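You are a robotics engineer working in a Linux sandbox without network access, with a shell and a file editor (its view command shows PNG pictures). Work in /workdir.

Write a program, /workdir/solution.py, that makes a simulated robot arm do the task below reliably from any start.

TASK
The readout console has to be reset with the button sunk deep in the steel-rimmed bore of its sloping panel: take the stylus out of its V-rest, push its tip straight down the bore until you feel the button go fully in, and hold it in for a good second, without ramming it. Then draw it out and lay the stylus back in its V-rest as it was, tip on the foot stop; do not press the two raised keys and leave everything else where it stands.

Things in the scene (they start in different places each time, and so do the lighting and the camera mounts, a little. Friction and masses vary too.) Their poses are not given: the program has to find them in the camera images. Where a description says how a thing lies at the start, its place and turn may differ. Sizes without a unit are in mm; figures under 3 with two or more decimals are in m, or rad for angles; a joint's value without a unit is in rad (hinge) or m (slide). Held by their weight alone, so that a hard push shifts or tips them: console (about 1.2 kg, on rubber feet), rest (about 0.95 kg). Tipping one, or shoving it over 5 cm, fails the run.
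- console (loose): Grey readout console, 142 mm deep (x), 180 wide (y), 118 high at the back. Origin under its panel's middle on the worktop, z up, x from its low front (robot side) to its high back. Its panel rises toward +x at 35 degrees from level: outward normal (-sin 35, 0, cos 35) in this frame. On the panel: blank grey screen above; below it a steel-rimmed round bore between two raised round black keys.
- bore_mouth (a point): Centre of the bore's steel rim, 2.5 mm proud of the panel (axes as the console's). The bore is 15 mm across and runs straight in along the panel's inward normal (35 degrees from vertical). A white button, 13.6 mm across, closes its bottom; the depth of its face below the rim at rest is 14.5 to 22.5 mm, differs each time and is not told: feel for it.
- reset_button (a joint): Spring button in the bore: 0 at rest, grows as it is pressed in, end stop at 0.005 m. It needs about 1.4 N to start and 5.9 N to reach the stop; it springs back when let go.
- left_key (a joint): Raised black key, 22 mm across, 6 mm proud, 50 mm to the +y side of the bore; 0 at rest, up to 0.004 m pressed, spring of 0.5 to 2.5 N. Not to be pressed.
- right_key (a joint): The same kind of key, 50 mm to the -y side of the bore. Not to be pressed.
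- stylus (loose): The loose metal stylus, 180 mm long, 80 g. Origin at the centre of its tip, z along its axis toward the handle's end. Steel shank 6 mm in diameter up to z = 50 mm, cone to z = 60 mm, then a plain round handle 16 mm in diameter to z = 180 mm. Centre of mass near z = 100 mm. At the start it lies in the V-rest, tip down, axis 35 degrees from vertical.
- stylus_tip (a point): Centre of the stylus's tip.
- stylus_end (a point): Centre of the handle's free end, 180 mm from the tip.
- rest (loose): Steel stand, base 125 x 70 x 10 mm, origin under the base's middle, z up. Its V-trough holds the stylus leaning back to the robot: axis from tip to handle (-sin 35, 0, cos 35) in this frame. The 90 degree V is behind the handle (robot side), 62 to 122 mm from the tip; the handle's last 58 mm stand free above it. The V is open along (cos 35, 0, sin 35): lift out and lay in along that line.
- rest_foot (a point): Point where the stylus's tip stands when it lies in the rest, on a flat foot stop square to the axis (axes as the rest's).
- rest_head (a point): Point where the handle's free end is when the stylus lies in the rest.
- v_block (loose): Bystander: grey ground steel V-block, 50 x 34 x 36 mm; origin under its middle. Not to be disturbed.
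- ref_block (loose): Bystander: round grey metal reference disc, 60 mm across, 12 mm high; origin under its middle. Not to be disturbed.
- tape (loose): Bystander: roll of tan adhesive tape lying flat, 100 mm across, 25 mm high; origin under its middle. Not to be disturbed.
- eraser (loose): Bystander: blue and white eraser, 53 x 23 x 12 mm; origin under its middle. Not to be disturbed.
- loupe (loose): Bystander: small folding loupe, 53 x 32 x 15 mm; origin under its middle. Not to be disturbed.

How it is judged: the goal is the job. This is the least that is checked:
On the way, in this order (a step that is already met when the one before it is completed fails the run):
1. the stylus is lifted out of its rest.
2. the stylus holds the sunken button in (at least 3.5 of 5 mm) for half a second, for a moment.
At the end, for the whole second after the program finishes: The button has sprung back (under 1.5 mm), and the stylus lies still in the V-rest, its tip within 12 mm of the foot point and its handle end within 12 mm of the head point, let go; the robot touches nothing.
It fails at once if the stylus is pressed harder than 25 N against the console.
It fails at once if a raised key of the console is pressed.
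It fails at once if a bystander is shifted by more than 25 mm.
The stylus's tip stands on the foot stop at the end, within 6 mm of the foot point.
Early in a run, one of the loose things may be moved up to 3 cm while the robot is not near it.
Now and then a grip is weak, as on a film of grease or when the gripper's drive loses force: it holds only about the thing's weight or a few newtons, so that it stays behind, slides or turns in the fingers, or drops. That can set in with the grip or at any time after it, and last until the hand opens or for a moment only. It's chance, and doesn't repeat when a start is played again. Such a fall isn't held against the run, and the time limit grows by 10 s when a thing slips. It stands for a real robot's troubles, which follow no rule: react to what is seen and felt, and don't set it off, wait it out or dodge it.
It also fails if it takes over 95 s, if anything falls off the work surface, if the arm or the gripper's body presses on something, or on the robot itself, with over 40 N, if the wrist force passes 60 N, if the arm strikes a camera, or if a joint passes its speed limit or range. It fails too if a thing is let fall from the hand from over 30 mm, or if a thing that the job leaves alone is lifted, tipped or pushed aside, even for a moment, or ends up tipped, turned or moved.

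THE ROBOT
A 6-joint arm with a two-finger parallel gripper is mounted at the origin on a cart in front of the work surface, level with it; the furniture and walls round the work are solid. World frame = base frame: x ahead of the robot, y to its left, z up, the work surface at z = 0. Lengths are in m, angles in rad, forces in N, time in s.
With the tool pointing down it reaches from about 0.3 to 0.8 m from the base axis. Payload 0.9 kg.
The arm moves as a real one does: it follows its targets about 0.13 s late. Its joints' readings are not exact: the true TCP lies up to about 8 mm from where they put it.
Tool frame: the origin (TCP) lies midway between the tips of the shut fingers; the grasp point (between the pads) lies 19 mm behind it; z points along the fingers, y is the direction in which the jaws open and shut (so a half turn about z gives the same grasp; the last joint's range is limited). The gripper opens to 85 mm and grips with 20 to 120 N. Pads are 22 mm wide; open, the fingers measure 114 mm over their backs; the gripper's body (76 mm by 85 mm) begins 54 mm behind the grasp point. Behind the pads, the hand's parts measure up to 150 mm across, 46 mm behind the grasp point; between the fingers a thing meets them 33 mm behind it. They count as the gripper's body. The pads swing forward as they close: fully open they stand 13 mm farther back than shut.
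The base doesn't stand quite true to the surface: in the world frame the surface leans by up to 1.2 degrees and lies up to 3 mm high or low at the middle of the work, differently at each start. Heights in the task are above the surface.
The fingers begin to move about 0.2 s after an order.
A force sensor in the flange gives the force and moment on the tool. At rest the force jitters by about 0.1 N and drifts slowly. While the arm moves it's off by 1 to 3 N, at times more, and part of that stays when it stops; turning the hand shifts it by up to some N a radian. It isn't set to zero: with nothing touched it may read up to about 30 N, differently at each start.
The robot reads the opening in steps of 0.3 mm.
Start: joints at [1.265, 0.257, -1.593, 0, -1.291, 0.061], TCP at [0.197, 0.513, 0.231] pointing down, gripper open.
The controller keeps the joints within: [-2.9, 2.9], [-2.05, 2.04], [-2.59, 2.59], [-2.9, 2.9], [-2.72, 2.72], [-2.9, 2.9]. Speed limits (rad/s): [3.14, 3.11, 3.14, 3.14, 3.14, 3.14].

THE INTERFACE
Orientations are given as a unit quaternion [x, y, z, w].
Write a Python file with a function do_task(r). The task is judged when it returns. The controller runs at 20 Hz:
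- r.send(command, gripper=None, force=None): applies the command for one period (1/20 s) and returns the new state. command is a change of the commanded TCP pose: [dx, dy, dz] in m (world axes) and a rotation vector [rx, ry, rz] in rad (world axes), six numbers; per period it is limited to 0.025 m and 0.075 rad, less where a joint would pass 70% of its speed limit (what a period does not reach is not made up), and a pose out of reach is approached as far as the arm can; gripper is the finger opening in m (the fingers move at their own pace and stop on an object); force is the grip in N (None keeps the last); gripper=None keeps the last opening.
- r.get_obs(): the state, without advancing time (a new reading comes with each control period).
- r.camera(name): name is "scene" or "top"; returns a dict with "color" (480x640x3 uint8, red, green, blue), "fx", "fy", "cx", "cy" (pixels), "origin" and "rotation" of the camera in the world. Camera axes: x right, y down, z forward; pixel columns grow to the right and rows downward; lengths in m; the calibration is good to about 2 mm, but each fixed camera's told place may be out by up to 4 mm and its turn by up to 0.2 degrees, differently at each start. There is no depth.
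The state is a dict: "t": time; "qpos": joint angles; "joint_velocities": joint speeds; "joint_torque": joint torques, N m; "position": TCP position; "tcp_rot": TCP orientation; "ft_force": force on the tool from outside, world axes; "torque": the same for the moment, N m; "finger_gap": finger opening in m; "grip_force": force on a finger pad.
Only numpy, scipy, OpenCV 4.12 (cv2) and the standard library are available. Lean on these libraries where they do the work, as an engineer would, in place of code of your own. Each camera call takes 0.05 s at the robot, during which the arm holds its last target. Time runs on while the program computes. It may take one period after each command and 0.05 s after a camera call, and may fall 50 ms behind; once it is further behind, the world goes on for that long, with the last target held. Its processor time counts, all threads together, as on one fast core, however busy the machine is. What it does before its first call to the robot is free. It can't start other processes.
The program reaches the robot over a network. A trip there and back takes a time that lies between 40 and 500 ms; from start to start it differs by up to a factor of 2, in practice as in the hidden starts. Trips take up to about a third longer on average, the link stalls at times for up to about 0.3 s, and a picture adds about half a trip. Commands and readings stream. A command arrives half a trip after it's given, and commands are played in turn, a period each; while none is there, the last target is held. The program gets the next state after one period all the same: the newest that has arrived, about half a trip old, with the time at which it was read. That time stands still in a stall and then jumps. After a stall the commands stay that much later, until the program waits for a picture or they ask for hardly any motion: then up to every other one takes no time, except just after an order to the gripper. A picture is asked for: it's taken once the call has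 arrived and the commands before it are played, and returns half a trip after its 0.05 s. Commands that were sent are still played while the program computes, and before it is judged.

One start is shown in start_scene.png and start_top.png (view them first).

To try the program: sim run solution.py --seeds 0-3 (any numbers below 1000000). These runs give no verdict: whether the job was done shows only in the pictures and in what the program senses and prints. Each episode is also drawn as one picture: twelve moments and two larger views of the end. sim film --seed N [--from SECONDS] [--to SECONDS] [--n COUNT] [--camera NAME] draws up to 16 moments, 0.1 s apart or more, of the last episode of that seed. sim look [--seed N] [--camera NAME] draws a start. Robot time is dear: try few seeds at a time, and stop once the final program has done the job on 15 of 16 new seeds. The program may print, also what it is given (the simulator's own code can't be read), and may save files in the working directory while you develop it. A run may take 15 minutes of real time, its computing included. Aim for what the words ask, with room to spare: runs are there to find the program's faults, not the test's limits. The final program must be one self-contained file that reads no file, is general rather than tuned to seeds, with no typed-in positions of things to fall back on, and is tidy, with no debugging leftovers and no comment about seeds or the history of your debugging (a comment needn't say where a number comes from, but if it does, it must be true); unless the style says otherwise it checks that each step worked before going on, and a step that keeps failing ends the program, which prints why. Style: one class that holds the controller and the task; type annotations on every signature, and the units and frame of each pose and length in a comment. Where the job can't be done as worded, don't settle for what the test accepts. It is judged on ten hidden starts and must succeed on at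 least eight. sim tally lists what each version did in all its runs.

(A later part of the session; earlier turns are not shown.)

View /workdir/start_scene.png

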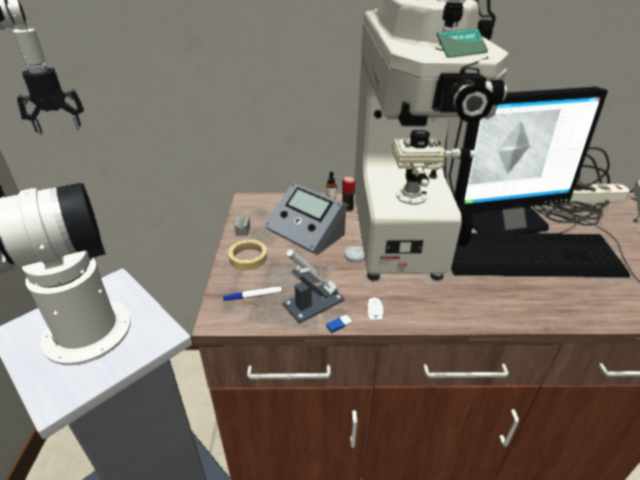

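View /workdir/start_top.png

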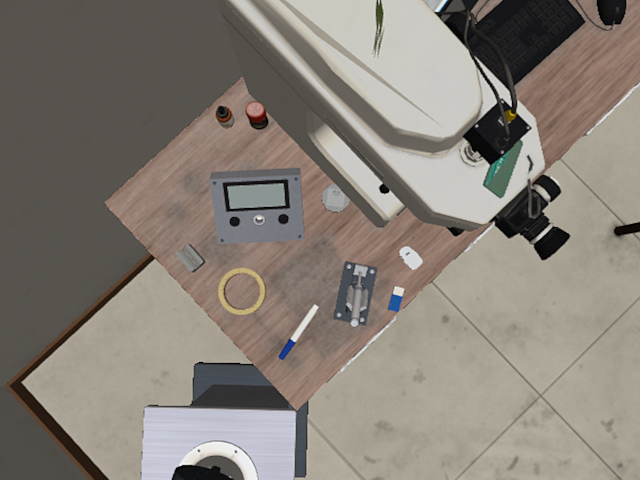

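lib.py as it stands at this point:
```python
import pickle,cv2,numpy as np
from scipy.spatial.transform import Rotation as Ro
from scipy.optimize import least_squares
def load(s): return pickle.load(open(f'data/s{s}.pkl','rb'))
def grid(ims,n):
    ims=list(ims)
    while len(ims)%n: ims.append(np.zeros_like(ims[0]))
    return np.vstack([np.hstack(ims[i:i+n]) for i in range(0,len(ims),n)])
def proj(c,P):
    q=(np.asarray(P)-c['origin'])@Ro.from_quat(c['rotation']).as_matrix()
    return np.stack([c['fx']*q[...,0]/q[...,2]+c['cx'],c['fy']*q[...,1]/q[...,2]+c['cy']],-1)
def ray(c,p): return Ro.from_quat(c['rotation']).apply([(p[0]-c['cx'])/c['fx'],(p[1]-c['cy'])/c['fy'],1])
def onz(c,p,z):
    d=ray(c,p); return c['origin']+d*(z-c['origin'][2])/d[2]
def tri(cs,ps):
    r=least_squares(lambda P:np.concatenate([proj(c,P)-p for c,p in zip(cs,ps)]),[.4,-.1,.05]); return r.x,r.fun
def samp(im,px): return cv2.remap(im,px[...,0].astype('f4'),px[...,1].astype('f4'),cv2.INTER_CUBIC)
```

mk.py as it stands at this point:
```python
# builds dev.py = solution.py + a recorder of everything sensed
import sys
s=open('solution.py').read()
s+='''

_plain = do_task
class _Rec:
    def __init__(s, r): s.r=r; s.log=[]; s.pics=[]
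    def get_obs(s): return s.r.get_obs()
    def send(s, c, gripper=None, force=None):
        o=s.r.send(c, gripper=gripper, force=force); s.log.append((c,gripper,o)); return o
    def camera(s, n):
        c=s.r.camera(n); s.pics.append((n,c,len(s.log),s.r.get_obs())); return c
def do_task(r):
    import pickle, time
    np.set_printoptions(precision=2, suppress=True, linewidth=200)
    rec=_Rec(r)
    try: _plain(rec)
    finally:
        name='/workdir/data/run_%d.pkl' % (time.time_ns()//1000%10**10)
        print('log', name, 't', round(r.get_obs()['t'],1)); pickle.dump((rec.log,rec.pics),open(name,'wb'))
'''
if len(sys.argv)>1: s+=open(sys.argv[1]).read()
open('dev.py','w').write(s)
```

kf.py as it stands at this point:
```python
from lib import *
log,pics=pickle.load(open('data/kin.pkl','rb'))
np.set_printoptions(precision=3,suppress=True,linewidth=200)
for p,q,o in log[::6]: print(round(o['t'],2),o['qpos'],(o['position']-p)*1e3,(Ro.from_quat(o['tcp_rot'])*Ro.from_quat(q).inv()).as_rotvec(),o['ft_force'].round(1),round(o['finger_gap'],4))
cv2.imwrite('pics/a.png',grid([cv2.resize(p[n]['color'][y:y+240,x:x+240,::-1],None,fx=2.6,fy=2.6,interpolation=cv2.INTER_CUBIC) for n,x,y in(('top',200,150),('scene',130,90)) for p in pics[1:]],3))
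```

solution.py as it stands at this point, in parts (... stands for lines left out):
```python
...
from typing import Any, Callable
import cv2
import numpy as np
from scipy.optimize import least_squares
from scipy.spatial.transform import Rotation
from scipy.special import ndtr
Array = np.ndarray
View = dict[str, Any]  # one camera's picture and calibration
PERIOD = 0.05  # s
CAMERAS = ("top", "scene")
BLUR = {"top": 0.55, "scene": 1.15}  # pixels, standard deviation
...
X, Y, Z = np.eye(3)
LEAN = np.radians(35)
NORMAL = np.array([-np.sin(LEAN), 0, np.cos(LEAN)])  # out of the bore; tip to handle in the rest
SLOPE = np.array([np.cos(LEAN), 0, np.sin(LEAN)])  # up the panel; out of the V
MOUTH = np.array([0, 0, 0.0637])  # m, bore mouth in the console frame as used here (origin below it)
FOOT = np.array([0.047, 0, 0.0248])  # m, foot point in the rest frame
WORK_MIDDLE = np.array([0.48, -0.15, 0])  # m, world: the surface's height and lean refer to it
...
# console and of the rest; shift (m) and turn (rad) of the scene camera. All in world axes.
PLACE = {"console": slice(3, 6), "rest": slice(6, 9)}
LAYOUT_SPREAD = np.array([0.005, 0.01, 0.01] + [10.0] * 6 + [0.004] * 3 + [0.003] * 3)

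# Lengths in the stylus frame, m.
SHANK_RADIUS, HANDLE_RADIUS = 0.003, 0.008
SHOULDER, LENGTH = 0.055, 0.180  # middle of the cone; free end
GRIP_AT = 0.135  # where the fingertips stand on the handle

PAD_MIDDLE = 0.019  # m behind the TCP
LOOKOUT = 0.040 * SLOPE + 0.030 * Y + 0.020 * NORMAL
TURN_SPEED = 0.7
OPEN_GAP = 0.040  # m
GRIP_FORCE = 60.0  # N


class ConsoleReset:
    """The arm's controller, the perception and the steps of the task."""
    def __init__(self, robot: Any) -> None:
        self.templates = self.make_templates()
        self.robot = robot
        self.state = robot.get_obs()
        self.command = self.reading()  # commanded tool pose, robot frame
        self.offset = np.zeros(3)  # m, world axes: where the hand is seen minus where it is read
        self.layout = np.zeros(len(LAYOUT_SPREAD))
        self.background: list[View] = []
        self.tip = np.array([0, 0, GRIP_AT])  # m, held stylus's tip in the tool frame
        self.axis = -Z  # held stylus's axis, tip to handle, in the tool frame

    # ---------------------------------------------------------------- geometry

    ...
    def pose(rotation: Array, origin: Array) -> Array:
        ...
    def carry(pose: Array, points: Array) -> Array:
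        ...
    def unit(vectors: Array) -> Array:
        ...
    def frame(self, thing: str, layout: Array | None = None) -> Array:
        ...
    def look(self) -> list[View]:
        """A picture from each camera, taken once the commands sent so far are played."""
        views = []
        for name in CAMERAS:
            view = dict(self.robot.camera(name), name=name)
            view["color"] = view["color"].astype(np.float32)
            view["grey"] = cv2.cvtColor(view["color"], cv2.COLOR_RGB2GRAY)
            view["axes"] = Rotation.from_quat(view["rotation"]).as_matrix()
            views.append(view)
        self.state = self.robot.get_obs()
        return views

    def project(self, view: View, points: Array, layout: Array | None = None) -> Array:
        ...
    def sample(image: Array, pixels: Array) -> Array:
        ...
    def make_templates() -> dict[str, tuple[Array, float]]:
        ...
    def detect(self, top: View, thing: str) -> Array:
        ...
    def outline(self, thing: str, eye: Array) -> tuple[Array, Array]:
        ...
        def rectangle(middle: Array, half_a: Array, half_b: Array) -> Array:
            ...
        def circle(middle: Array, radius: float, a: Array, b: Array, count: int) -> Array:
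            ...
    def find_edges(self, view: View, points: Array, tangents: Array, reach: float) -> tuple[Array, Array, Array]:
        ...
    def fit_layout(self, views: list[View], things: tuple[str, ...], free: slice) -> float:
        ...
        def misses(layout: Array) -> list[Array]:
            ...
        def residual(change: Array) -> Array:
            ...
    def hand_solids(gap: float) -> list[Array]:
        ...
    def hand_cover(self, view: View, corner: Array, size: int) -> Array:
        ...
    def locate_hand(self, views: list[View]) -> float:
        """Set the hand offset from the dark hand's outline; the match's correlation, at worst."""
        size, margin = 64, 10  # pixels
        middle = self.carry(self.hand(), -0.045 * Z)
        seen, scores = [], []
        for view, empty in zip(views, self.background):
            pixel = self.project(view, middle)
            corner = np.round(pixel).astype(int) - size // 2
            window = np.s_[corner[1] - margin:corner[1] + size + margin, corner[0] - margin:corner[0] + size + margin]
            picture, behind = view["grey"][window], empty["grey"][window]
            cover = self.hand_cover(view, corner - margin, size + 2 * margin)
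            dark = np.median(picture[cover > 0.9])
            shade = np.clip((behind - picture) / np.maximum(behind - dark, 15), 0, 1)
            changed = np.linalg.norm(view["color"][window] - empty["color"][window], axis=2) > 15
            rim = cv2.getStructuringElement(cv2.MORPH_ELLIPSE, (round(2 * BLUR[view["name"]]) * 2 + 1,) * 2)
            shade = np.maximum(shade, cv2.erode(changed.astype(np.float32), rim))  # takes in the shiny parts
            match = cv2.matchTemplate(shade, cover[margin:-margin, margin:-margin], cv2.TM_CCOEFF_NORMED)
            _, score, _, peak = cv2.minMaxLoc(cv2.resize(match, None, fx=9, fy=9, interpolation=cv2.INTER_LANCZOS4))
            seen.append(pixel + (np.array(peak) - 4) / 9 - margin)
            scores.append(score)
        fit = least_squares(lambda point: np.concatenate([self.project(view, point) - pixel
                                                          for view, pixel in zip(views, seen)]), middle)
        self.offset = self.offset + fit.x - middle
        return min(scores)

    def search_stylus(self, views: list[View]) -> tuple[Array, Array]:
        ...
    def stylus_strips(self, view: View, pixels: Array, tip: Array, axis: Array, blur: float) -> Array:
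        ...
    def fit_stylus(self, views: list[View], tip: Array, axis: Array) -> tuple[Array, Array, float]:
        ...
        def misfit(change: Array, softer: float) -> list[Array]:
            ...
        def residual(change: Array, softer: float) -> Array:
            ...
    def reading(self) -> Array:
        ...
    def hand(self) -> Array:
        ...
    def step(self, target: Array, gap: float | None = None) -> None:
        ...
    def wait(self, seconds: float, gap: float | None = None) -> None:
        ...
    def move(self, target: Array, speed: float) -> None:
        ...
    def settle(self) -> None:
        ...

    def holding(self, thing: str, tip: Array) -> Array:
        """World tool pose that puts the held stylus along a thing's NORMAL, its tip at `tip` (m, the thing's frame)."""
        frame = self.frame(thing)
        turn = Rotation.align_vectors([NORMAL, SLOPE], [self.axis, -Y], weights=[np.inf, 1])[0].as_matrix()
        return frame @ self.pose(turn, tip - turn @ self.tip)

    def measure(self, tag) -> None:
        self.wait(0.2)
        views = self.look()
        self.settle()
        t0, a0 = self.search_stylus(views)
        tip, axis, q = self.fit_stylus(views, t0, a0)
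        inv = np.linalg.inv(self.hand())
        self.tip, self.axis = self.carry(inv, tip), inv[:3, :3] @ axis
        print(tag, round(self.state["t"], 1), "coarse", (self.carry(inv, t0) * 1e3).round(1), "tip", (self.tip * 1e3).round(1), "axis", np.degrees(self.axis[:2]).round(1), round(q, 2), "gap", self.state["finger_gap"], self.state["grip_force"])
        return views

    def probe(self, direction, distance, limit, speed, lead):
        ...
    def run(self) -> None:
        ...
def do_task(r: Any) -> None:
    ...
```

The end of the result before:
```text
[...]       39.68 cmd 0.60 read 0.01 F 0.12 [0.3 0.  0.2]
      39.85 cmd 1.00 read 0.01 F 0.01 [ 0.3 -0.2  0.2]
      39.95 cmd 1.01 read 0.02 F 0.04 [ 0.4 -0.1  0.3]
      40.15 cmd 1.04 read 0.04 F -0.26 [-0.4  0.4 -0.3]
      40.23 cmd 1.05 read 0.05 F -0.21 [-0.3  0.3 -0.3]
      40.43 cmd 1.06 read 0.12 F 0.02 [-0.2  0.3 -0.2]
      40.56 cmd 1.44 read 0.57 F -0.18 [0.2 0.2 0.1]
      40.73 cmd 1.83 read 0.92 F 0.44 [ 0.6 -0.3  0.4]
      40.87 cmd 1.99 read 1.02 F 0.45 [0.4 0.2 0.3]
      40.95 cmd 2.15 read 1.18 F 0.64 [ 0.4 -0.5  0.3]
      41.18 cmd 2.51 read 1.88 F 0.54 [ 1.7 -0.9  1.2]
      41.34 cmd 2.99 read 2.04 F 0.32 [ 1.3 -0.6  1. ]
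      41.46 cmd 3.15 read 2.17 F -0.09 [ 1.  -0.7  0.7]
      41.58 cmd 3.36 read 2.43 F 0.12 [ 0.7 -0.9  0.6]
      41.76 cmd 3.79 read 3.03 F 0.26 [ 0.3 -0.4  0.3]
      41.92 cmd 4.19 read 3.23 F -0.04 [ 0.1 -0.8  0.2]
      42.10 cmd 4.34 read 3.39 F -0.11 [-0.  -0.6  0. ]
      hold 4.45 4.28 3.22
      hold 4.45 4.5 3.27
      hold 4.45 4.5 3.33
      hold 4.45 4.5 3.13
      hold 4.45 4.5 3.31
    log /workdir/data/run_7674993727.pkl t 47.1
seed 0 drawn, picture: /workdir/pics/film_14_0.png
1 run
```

```bash
cd /workdir; cat > d.py <<'E'
from lib import *
import sys
log,pics=pickle.load(open(sys.argv[1],'rb'))
ks=[int(k) for k in sys.argv[2].split(',')];b=int(sys.argv[3]) if len(sys.argv)>3 else 0
rows=[]
for j,(x,y) in enumerate(((200,160),(190,130))):
    cr=lambda k:pics[2*k+j][1]['color'][y:y+200,x:x+200].astype('f4')
    up=lambda im:cv2.resize(im.clip(0,255).astype('u1'),None,fx=2.3,fy=2.3,interpolation=cv2.INTER_CUBIC)
    rows+=[up(cr(k)) for k in ks]+[up(128+3*(cr(k)-cr(b))) for k in ks]
cv2.imwrite('pics/a.png',grid(rows,len(ks))[...,::-1])
E
python3 d.py data/run_7674993727.pkl 1,2,3,5
```

View /workdir/pics/a.png

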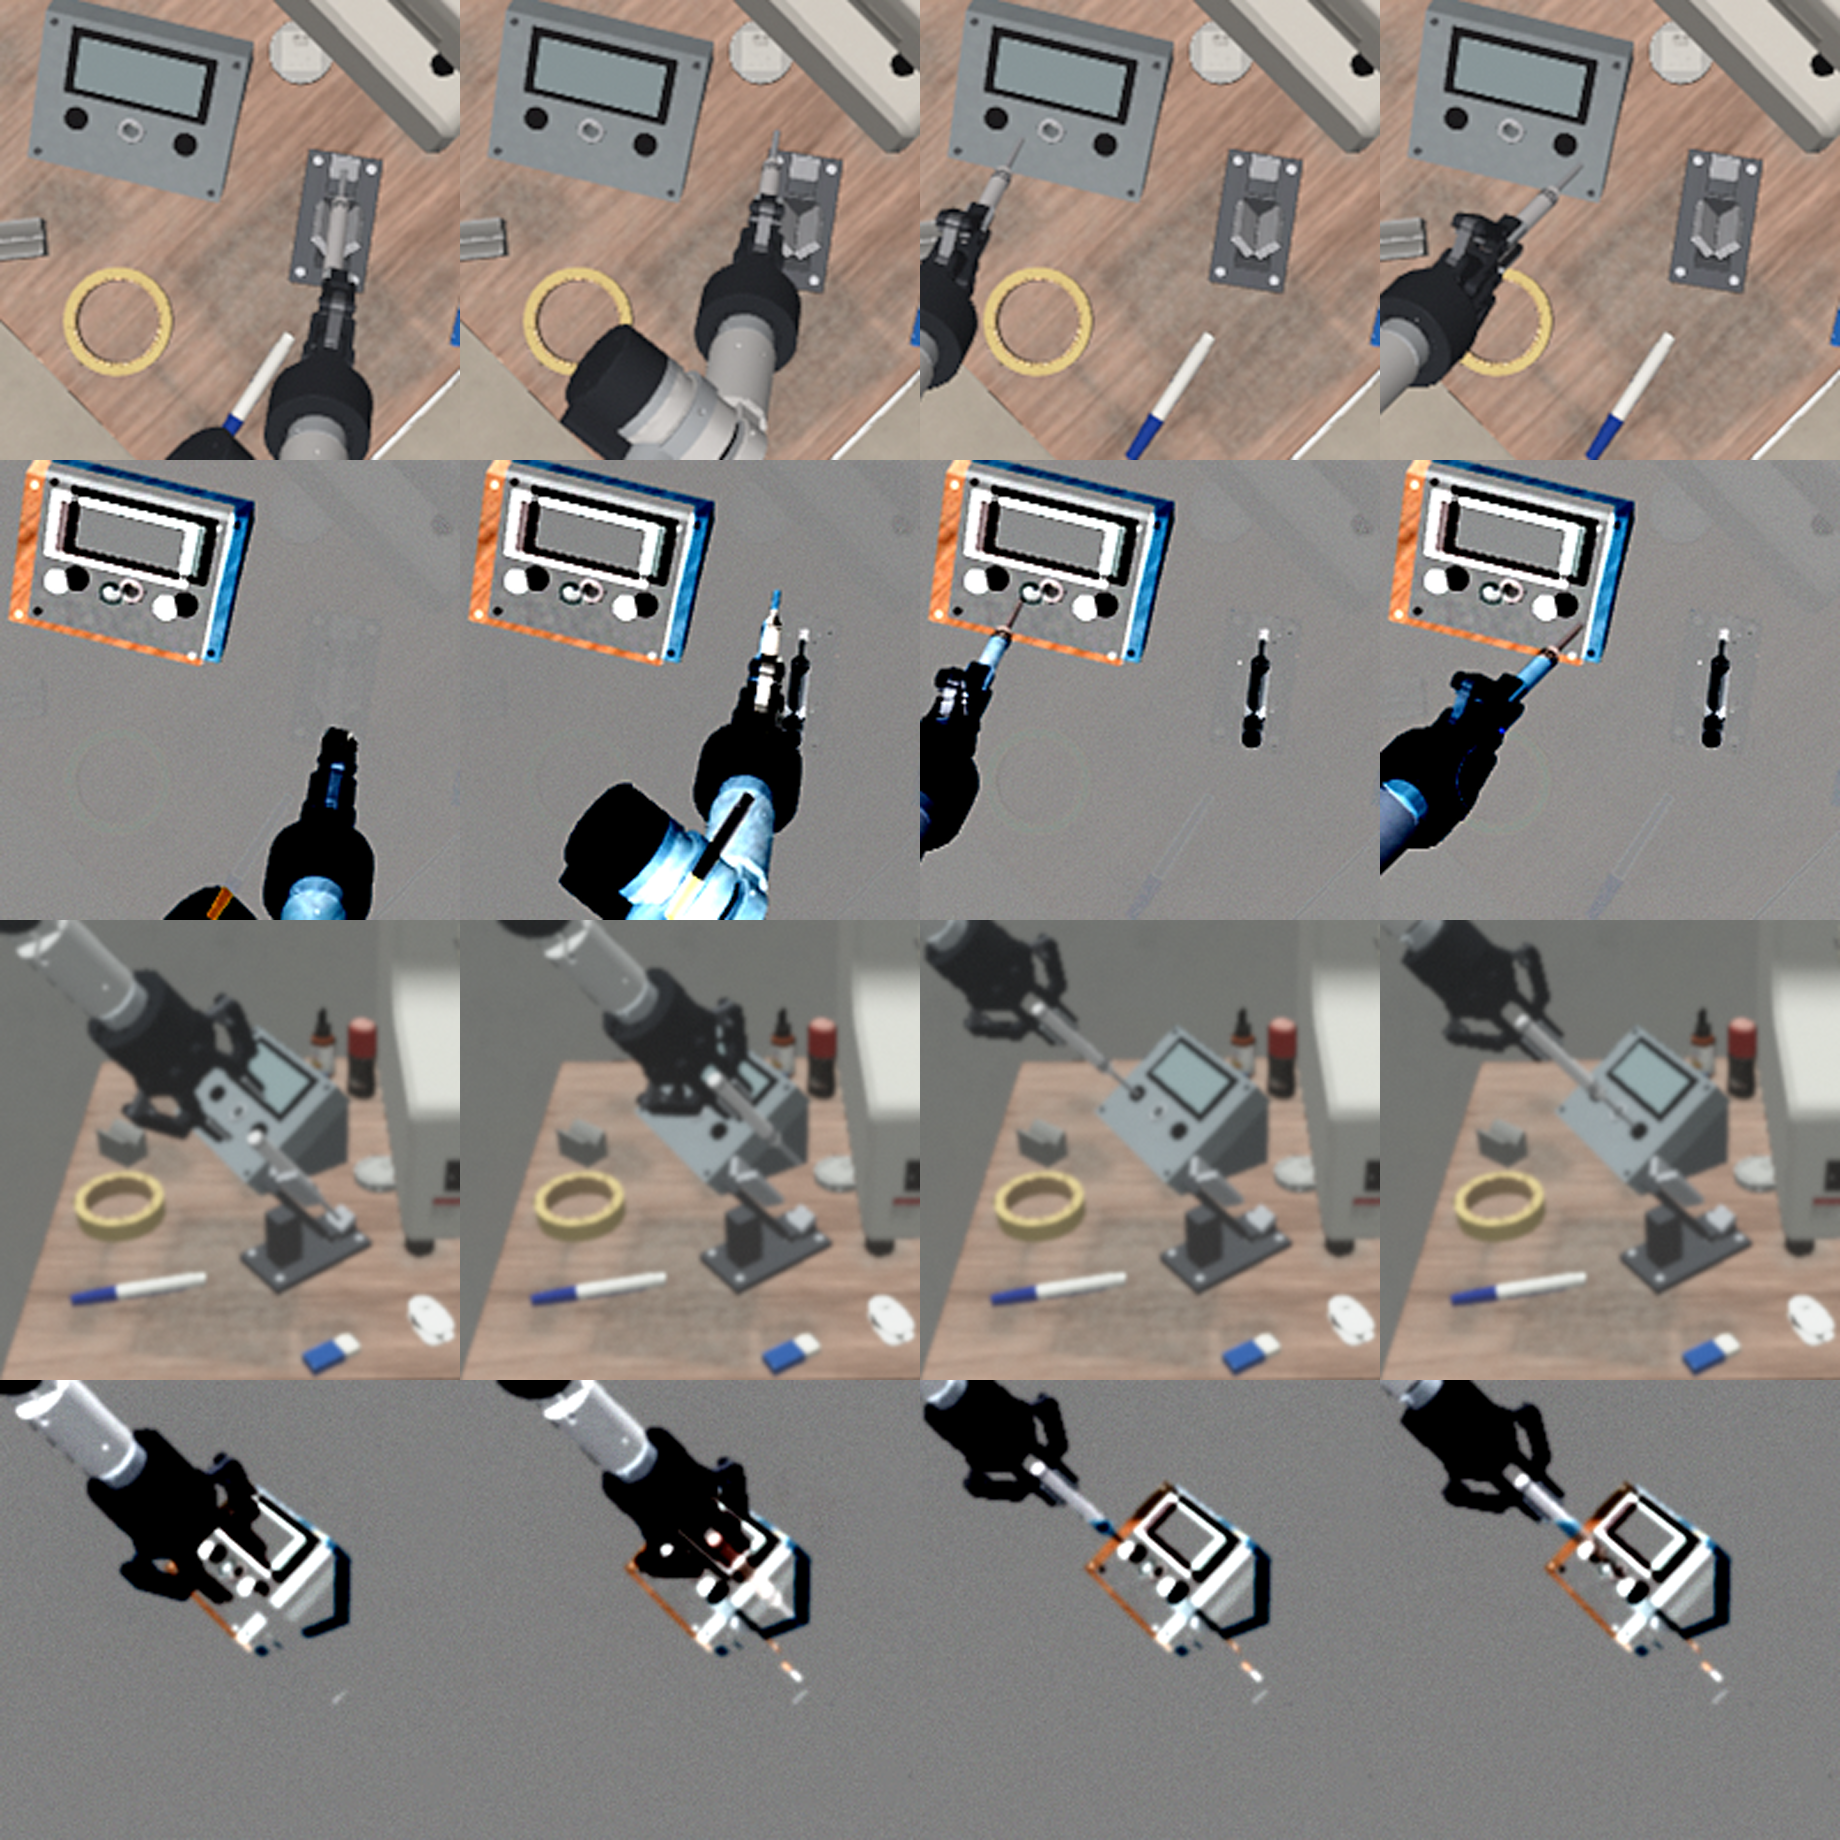

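```bash
cd /workdir; python3 - <<'E'
s=open('solution.py').read()
s=s[:s.index('    def measure(self, tag)')]
s=s.replace('''GRIP_AT = 0.135''','''GRIP_AT = 0.137''')
s=s.replace('''        self.axis = -Z  # held stylus's axis, tip to handle, in the tool frame
''','''        self.axis = -Z  # held stylus's axis, tip to handle, in the tool frame
        self.carrying = False
        self.pressed = False
''')
s=s.replace('''        for name in CAMERAS:
            view = dict(self.robot.camera(name), name=name)
            view["color"] = view["color"].astype(np.float32)
''','''        self.wait(0.25)
        for index, name in enumerate(CAMERAS):
            view = dict(self.robot.camera(name), name=name)
            view["color"] = view["color"].astype(np.float32)
            if self.background:  # undo any change of exposure
                ratio = (self.background[index]["color"][::6, ::6] + 1) / (view["color"][::6, ::6] + 1)
                view["color"] *= np.median(ratio, axis=(0, 1))
''')
s=s.replace('''        self.state = self.robot.get_obs()
        return views''','''        self.state = self.robot.get_obs()
        self.settle()
        return views''')
a=s.index('            match = cv2.matchTemplate(shade');b=s.index('        fit = least_squares(lambda point')
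s=s[:a]+'''            inner = np.s_[margin:-margin, margin:-margin]
            weight = np.clip((behind[inner] - dark - 10) / 30, 0, 1)  # black on black tells nothing
            misfit = cv2.matchTemplate(cover, shade[inner], cv2.TM_SQDIFF, mask=weight) / np.sum(weight ** 2)
            least, _, best, _ = cv2.minMaxLoc(cv2.resize(misfit, None, fx=9, fy=9, interpolation=cv2.INTER_LANCZOS4))
            seen.append(pixel + margin - (np.array(best) - 4) / 9)
            scores.append(least)
'''+s[b:]
s=s.replace("return min(scores)","print('hand',scores,fit.fun,self.offset*1e3)\n        return max(scores)")
s+='''    def travel(self, target: Array) -> None:
        """Go to a world tool pose up, across and down, with the hand and the stylus clear of everything."""
        start = self.pose(np.eye(3), self.offset) @ self.command
        if np.linalg.norm(target[:3, 3] - start[:3, 3]) > 0.06:
            for pose in (start, target):
                lowest = self.carry(pose, self.tip)[2] if self.carrying else pose[2, 3]
                rise = max(0.0, (0.135 if self.carrying else 0.22) - lowest)
                if rise > 0.003 or pose is target:
                    self.move(self.pose(pose[:3, :3], pose[:3, 3] + rise * Z), 0.12 if pose is start else 0.2)
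            if rise == 0:
                return
        self.move(target, 0.1)

    def push(self, direction: Array, distance: float, force: float, seconds: float) -> float | None:
        """Feel forward along a world direction until it has resisted with `force` (N) for `seconds`.

        Returns the way gone (m), or None if `distance` (m) is used up first. The command never leads the
        newest reading by much, so that a slow or stalled link cannot build up a large force.
        """
        self.settle()
        forces = []
        for _ in range(4):
            self.wait(PERIOD)
            forces.append(self.state["ft_force"])
        zero = np.mean(forces, axis=0)
        start, origin = self.command, self.state["position"]
        sent, since, deadline = 0.0, None, self.state["t"] + 8 + distance / 0.002
        while self.state["t"] < deadline:
            felt = (zero - self.state["ft_force"]) @ direction
            reached = (self.state["position"] - origin) @ direction
            if felt > 1.5 or since: print("  %.2f cmd %.2f read %.2f F %.2f" % (self.state["t"], sent * 1e3, reached * 1e3, felt), (self.state["ft_force"] - zero + felt * direction).round(1))
            if felt < force:
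                since = None
                if reached > distance - 0.0006:
                    return None
            elif since is None:
                since = self.state["t"]
            if since is not None and self.state["t"] - since >= seconds:
                return reached
            lead = min(0.003, (force + 3 - felt) / 4000)
            sent = max(sent, min(sent + 0.008 * PERIOD, reached + lead, distance))
            self.step(self.pose(start[:3, :3], start[:3, 3] + sent * direction))
        return None

    # ---------------------------------------------------------------- the task

    def survey(self) -> None:
        """From beside the work, picture the scene without the arm in it and find the console and the rest."""
        self.travel(self.pose(Rotation.from_euler("ZYZ", SURVEY_TURN).as_matrix(), SURVEY_PLACE))
        for _ in range(3):
            views = self.background = self.look()
            for thing in PLACE:
                self.layout[PLACE[thing]] = self.detect(views[0], thing)
            q = self.fit_layout(views, tuple(PLACE), slice(None))
            print("survey", round(self.state["t"], 1), round(q, 2), (self.layout * 1e3).round(1))
            if q > 0.5:
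                return
        raise RuntimeError("the console and the rest were not both found")

    def moved(self, views: list[View]) -> bool:
        """Whether the console or the rest has left the place where the last survey saw it."""
        for thing in PLACE:
            frame = self.frame(thing)
            points, tangents = self.outline(thing, self.carry(np.linalg.inv(frame), views[0]["origin"]))
            (now, _, seen_now), (then, _, seen_then) = (
                self.find_edges(top, self.carry(frame, points), tangents @ frame[:3, :3].T, 2)
                for top in (views[0], self.background[0]))
            same = np.mean(seen_now & seen_then & (np.linalg.norm(now - then, axis=1) < 0.3))
            print("   same", thing, round(same, 2), end="")
            if same < 0.55:
                return True
        return False

    def inspect(self, thing: str, place: Array) -> float:
        """Hold the stylus's tip at a place (m, the thing's frame) and measure it; how far (m) it has slipped."""
        for _ in range(2):
            self.travel(self.holding(thing, place))
            views = self.look()
            if not self.moved(views):
                tip, axis, explained = self.fit_stylus(views, *self.search_stylus(views))
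                to_tool = np.linalg.inv(self.hand())
                tip, axis = self.carry(to_tool, tip), to_tool[:3, :3] @ axis
                print(" inspect", thing, round(self.state["t"], 1), "tip", (tip * 1e3).round(1), "axis", np.degrees(axis[:2]).round(1), round(explained, 2), "gap", self.state["finger_gap"], round(self.state["grip_force"], 1))
                if explained > 0.6:
                    slip = np.linalg.norm(tip - self.tip)
                    self.tip, self.axis = tip, axis
                    return slip
            self.survey()
        raise RuntimeError("the stylus is not seen in the hand")

    def take(self) -> None:
        """Grip the handle's free end along its axis, one pad under it, and lift the stylus out of the V."""
        self.tip, self.axis = GRIP_AT * Z, -Z
        self.wait(PERIOD, OPEN_GAP)
        for _ in range(3):
            self.travel(self.holding("rest", FOOT + 0.075 * NORMAL))
            views = self.look()
            if not self.moved(views) and self.locate_hand(views) < 0.08:
                break
            self.offset = np.zeros(3)
            self.survey()
        else:
            raise RuntimeError("the hand is not seen above the rest")
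        self.move(self.holding("rest", FOOT + 0.06 * NORMAL + 0.001 * SLOPE), 0.06)
        self.move(self.holding("rest", FOOT + 0.001 * SLOPE), 0.06)
        self.settle()
        f0 = self.state["ft_force"]
        self.wait(1.3, 0.0)
        self.grasp = self.hand()
        print("grip", self.state["finger_gap"], self.state["grip_force"], (self.state["ft_force"] - f0) @ self.grasp[:3, :3])
        self.carrying = True
        self.move(self.holding("rest", FOOT + 0.025 * SLOPE + 0.012 * NORMAL), 0.03)
        if self.inspect("rest", FOOT + LOOKOUT) > 0.008:
            raise RuntimeError("the stylus slipped as it was lifted")

    def press(self) -> None:
        """Push the button to its stop, hold it there and draw the stylus out."""
        self.inspect("console", MOUTH + 0.025 * NORMAL)
        self.inspect("console", MOUTH + 0.010 * NORMAL)
        self.move(self.holding("console", MOUTH + 0.004 * NORMAL), 0.02)
        gone = self.push(-self.frame("console")[:3, :3] @ NORMAL, 0.035, 8.0, 1.5)
        print("depth", gone and gone - 0.004)
        self.move(self.holding("console", MOUTH + 0.025 * NORMAL), 0.04)
        self.pressed = gone is not None and gone > 0.02

    def lay_back(self) -> None:
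        self.inspect("rest", FOOT + LOOKOUT)
        print("vs grasp", self.carry(np.linalg.inv(self.grasp), self.holding("rest", FOOT)[:3, 3]) * 1e3)
        self.move(self.holding("rest", FOOT + 0.025 * SLOPE + 0.005 * NORMAL), 0.06)
        self.move(self.holding("rest", FOOT + 0.005 * SLOPE + 0.004 * NORMAL), 0.03)
        axes = self.frame("rest")[:3, :3]
        print("V", self.push(-axes @ SLOPE, 0.004, 2.0, 0))
        print("foot", self.push(-axes @ NORMAL, 0.005, 2.0, 0))
        self.carrying = False
        self.wait(0.8, OPEN_GAP)
        self.tip, self.axis = GRIP_AT * Z, -Z
        self.move(self.holding("rest", FOOT + 0.09 * NORMAL), 0.08)
        self.look()

    def run(self) -> None:
        self.survey()
        self.take()
        self.press()
        self.lay_back()


def do_task(r: Any) -> None:
    ConsoleReset(r).run()
'''
s=s.replace("TURN_SPEED = 0.7","TURN_SPEED = 0.8\nSURVEY_PLACE = np.array([0.40, 0.17, 0.30])\nSURVEY_TURN = np.radians([15, 160, 100])")
s=s.replace('''    def travel(self, target: Array) -> None:
        """Go to a world tool pose up, across and down, with the hand and the stylus clear of everything."""
        start = self.pose(np.eye(3), self.offset) @ self.command
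        if np.linalg.norm(target[:3, 3] - start[:3, 3]) > 0.06:''','''    def travel(self, target: Array) -> None:
        """Go to a world tool pose up, across and down, with the hand and the stylus clear of everything."""
        start = self.pose(np.eye(3), self.offset) @ self.command
        if np.linalg.norm(target[:3, 3] - start[:3, 3]) > 0.07:''')
open('solution.py','w').write(s)
E
python3 mk.py; sim run dev.py --seeds 0-1
```

```text
seed 0: stopped at 14.86 s: the arm or the gripper's body pressed on something with over 40 N (gripper body on wall_y1_c0) (14.86 s, 0.07 s of it while the program computed)
  peaks (forces smoothed over 0.04 s; joint_speed as a share of its limit): {'wrist_N': 40.16, 'joint_speed': 0.67}
  printed:
    survey 3.3 0.78 [   4.3   12.8   -5.8  553.8  -35.  -231.1  479.9 -237.2 -154.9    1.9    1.8    0.    -1.8   -0.8   -0.3]
       same console 0.02
seed 1: stopped at 14.23 s: the arm or the gripper's body pressed on something with over 40 N (gripper body on wall_y1_c0) (14.23 s)
  peaks (forces smoothed over 0.04 s; joint_speed as a share of its limit): {'wrist_N': 42.03, 'joint_speed': 0.47}
  printed:
    survey 3.4 0.78 [  -0.     1.3   10.8  531.1   -7.4  252.   417.4 -297.5 -423.3   -4.4    5.6   -0.5    0.2    0.4   -1.2]
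       same console 0.03
seed 0 drawn, picture: /workdir/pics/film_16_0.png
seed 1 drawn, picture: /workdir/pics/film_16_1.png
2 run
```

View /workdir/pics/film_16_1.png

```bash
cd /workdir; ls -lt data | head -4; cat > kf.py <<'E'
from lib import *
log,pics=pickle.load(open('data/kin.pkl','rb'));l2,_=pickle.load(open('data/run_7674993727.pkl','rb'))
O=[x[2] for x in log[::5]+l2[::10]]
def fk(q,p):
    R=Ro.identity();P=np.zeros(3)
    for i,(ax,s) in enumerate(zip('zyyzyz',[1,1,-1,p[-2],-1,p[-1]])):
        P=P+R.apply(p[3*i:3*i+3]);R=R*Ro.from_euler(ax,s*q[i])
    return P+R.apply([0,0,p[18]]),R
for s4 in(1,-1):
  for s6 in(1,-1):
    for off in (0,np.pi/2,np.pi,-np.pi/2):
        e=max(((fk(o['qpos'],np.r_[np.zeros(19),s4,s6])[1]*Ro.from_euler('z',off)).inv()*Ro.from_quat(o['tcp_rot'])).magnitude() for o in O)
        if e<.05:
            r=least_squares(lambda p:np.r_[np.concatenate([fk(o['qpos'],np.r_[p,s4,s6])[0]-o['position'] for o in O]),1e-4*p],np.zeros(19))
            print(s4,s6,off,e,r.x.round(4),abs(r.fun).max())
E
python3 kf.py
```

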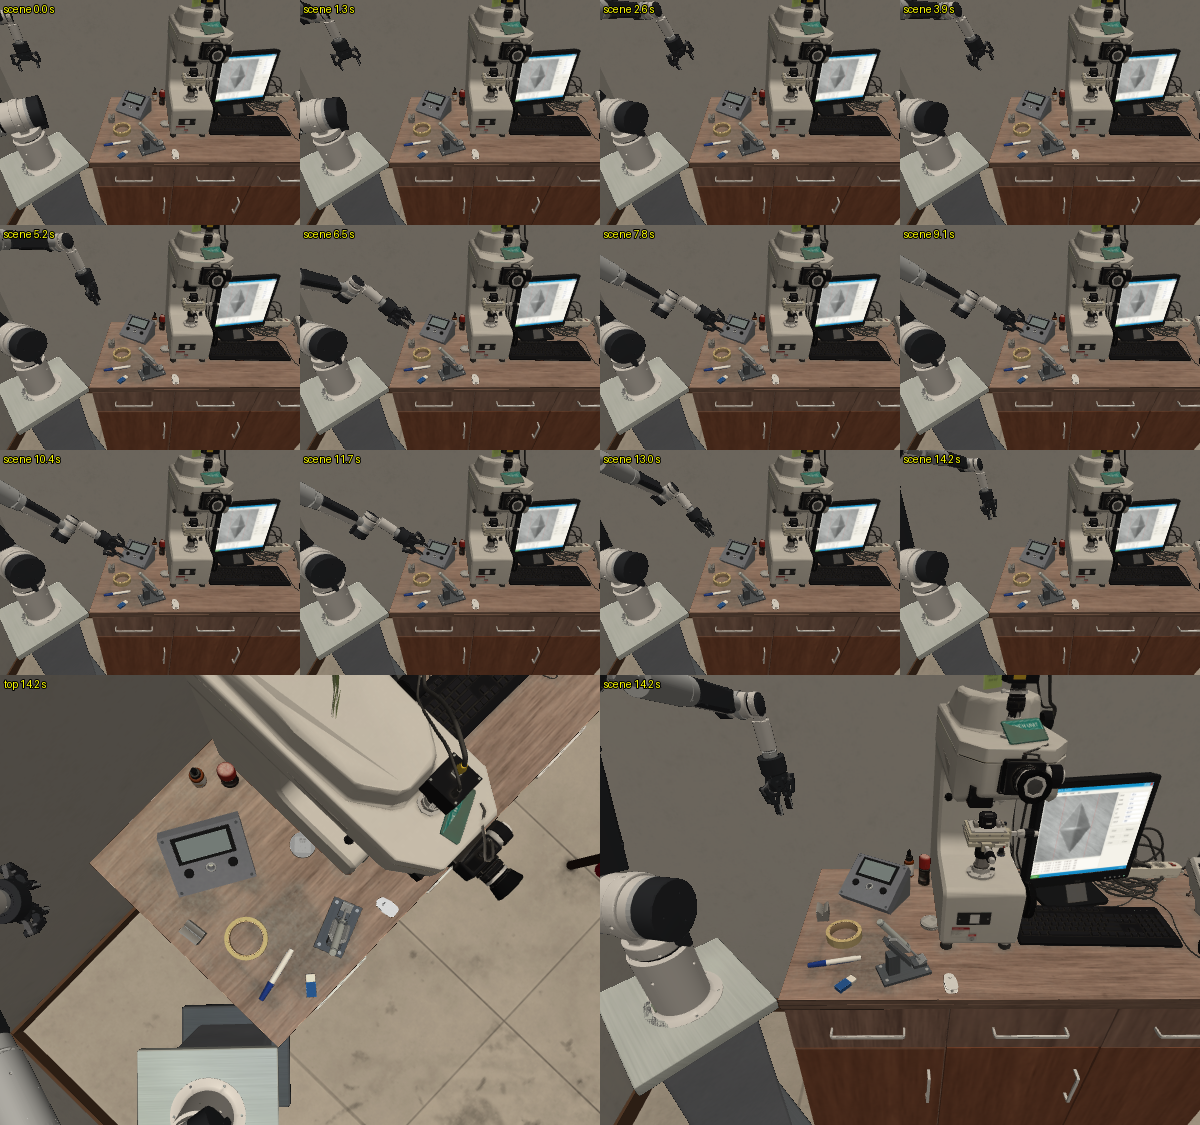

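```text
total 69104
-rw-r--r-- 1 agent agent 17040988 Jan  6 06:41 run_7674993727.pkl
-rw-r--r-- 1 agent agent  7584056 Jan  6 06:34 kin.pkl
-rw-r--r-- 1 agent agent     1922 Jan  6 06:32 V.pkl
1 1 3.141592653589793 2.577758284606486e-10 [ 0.     -0.      0.1353  0.      0.0042  0.1353  0.      0.0042  0.4097
 -0.      0.0042  0.2314  0.     -0.0229  0.2314  0.     -0.0229  0.1539
  0.1539] 4.097499936408532e-05
```

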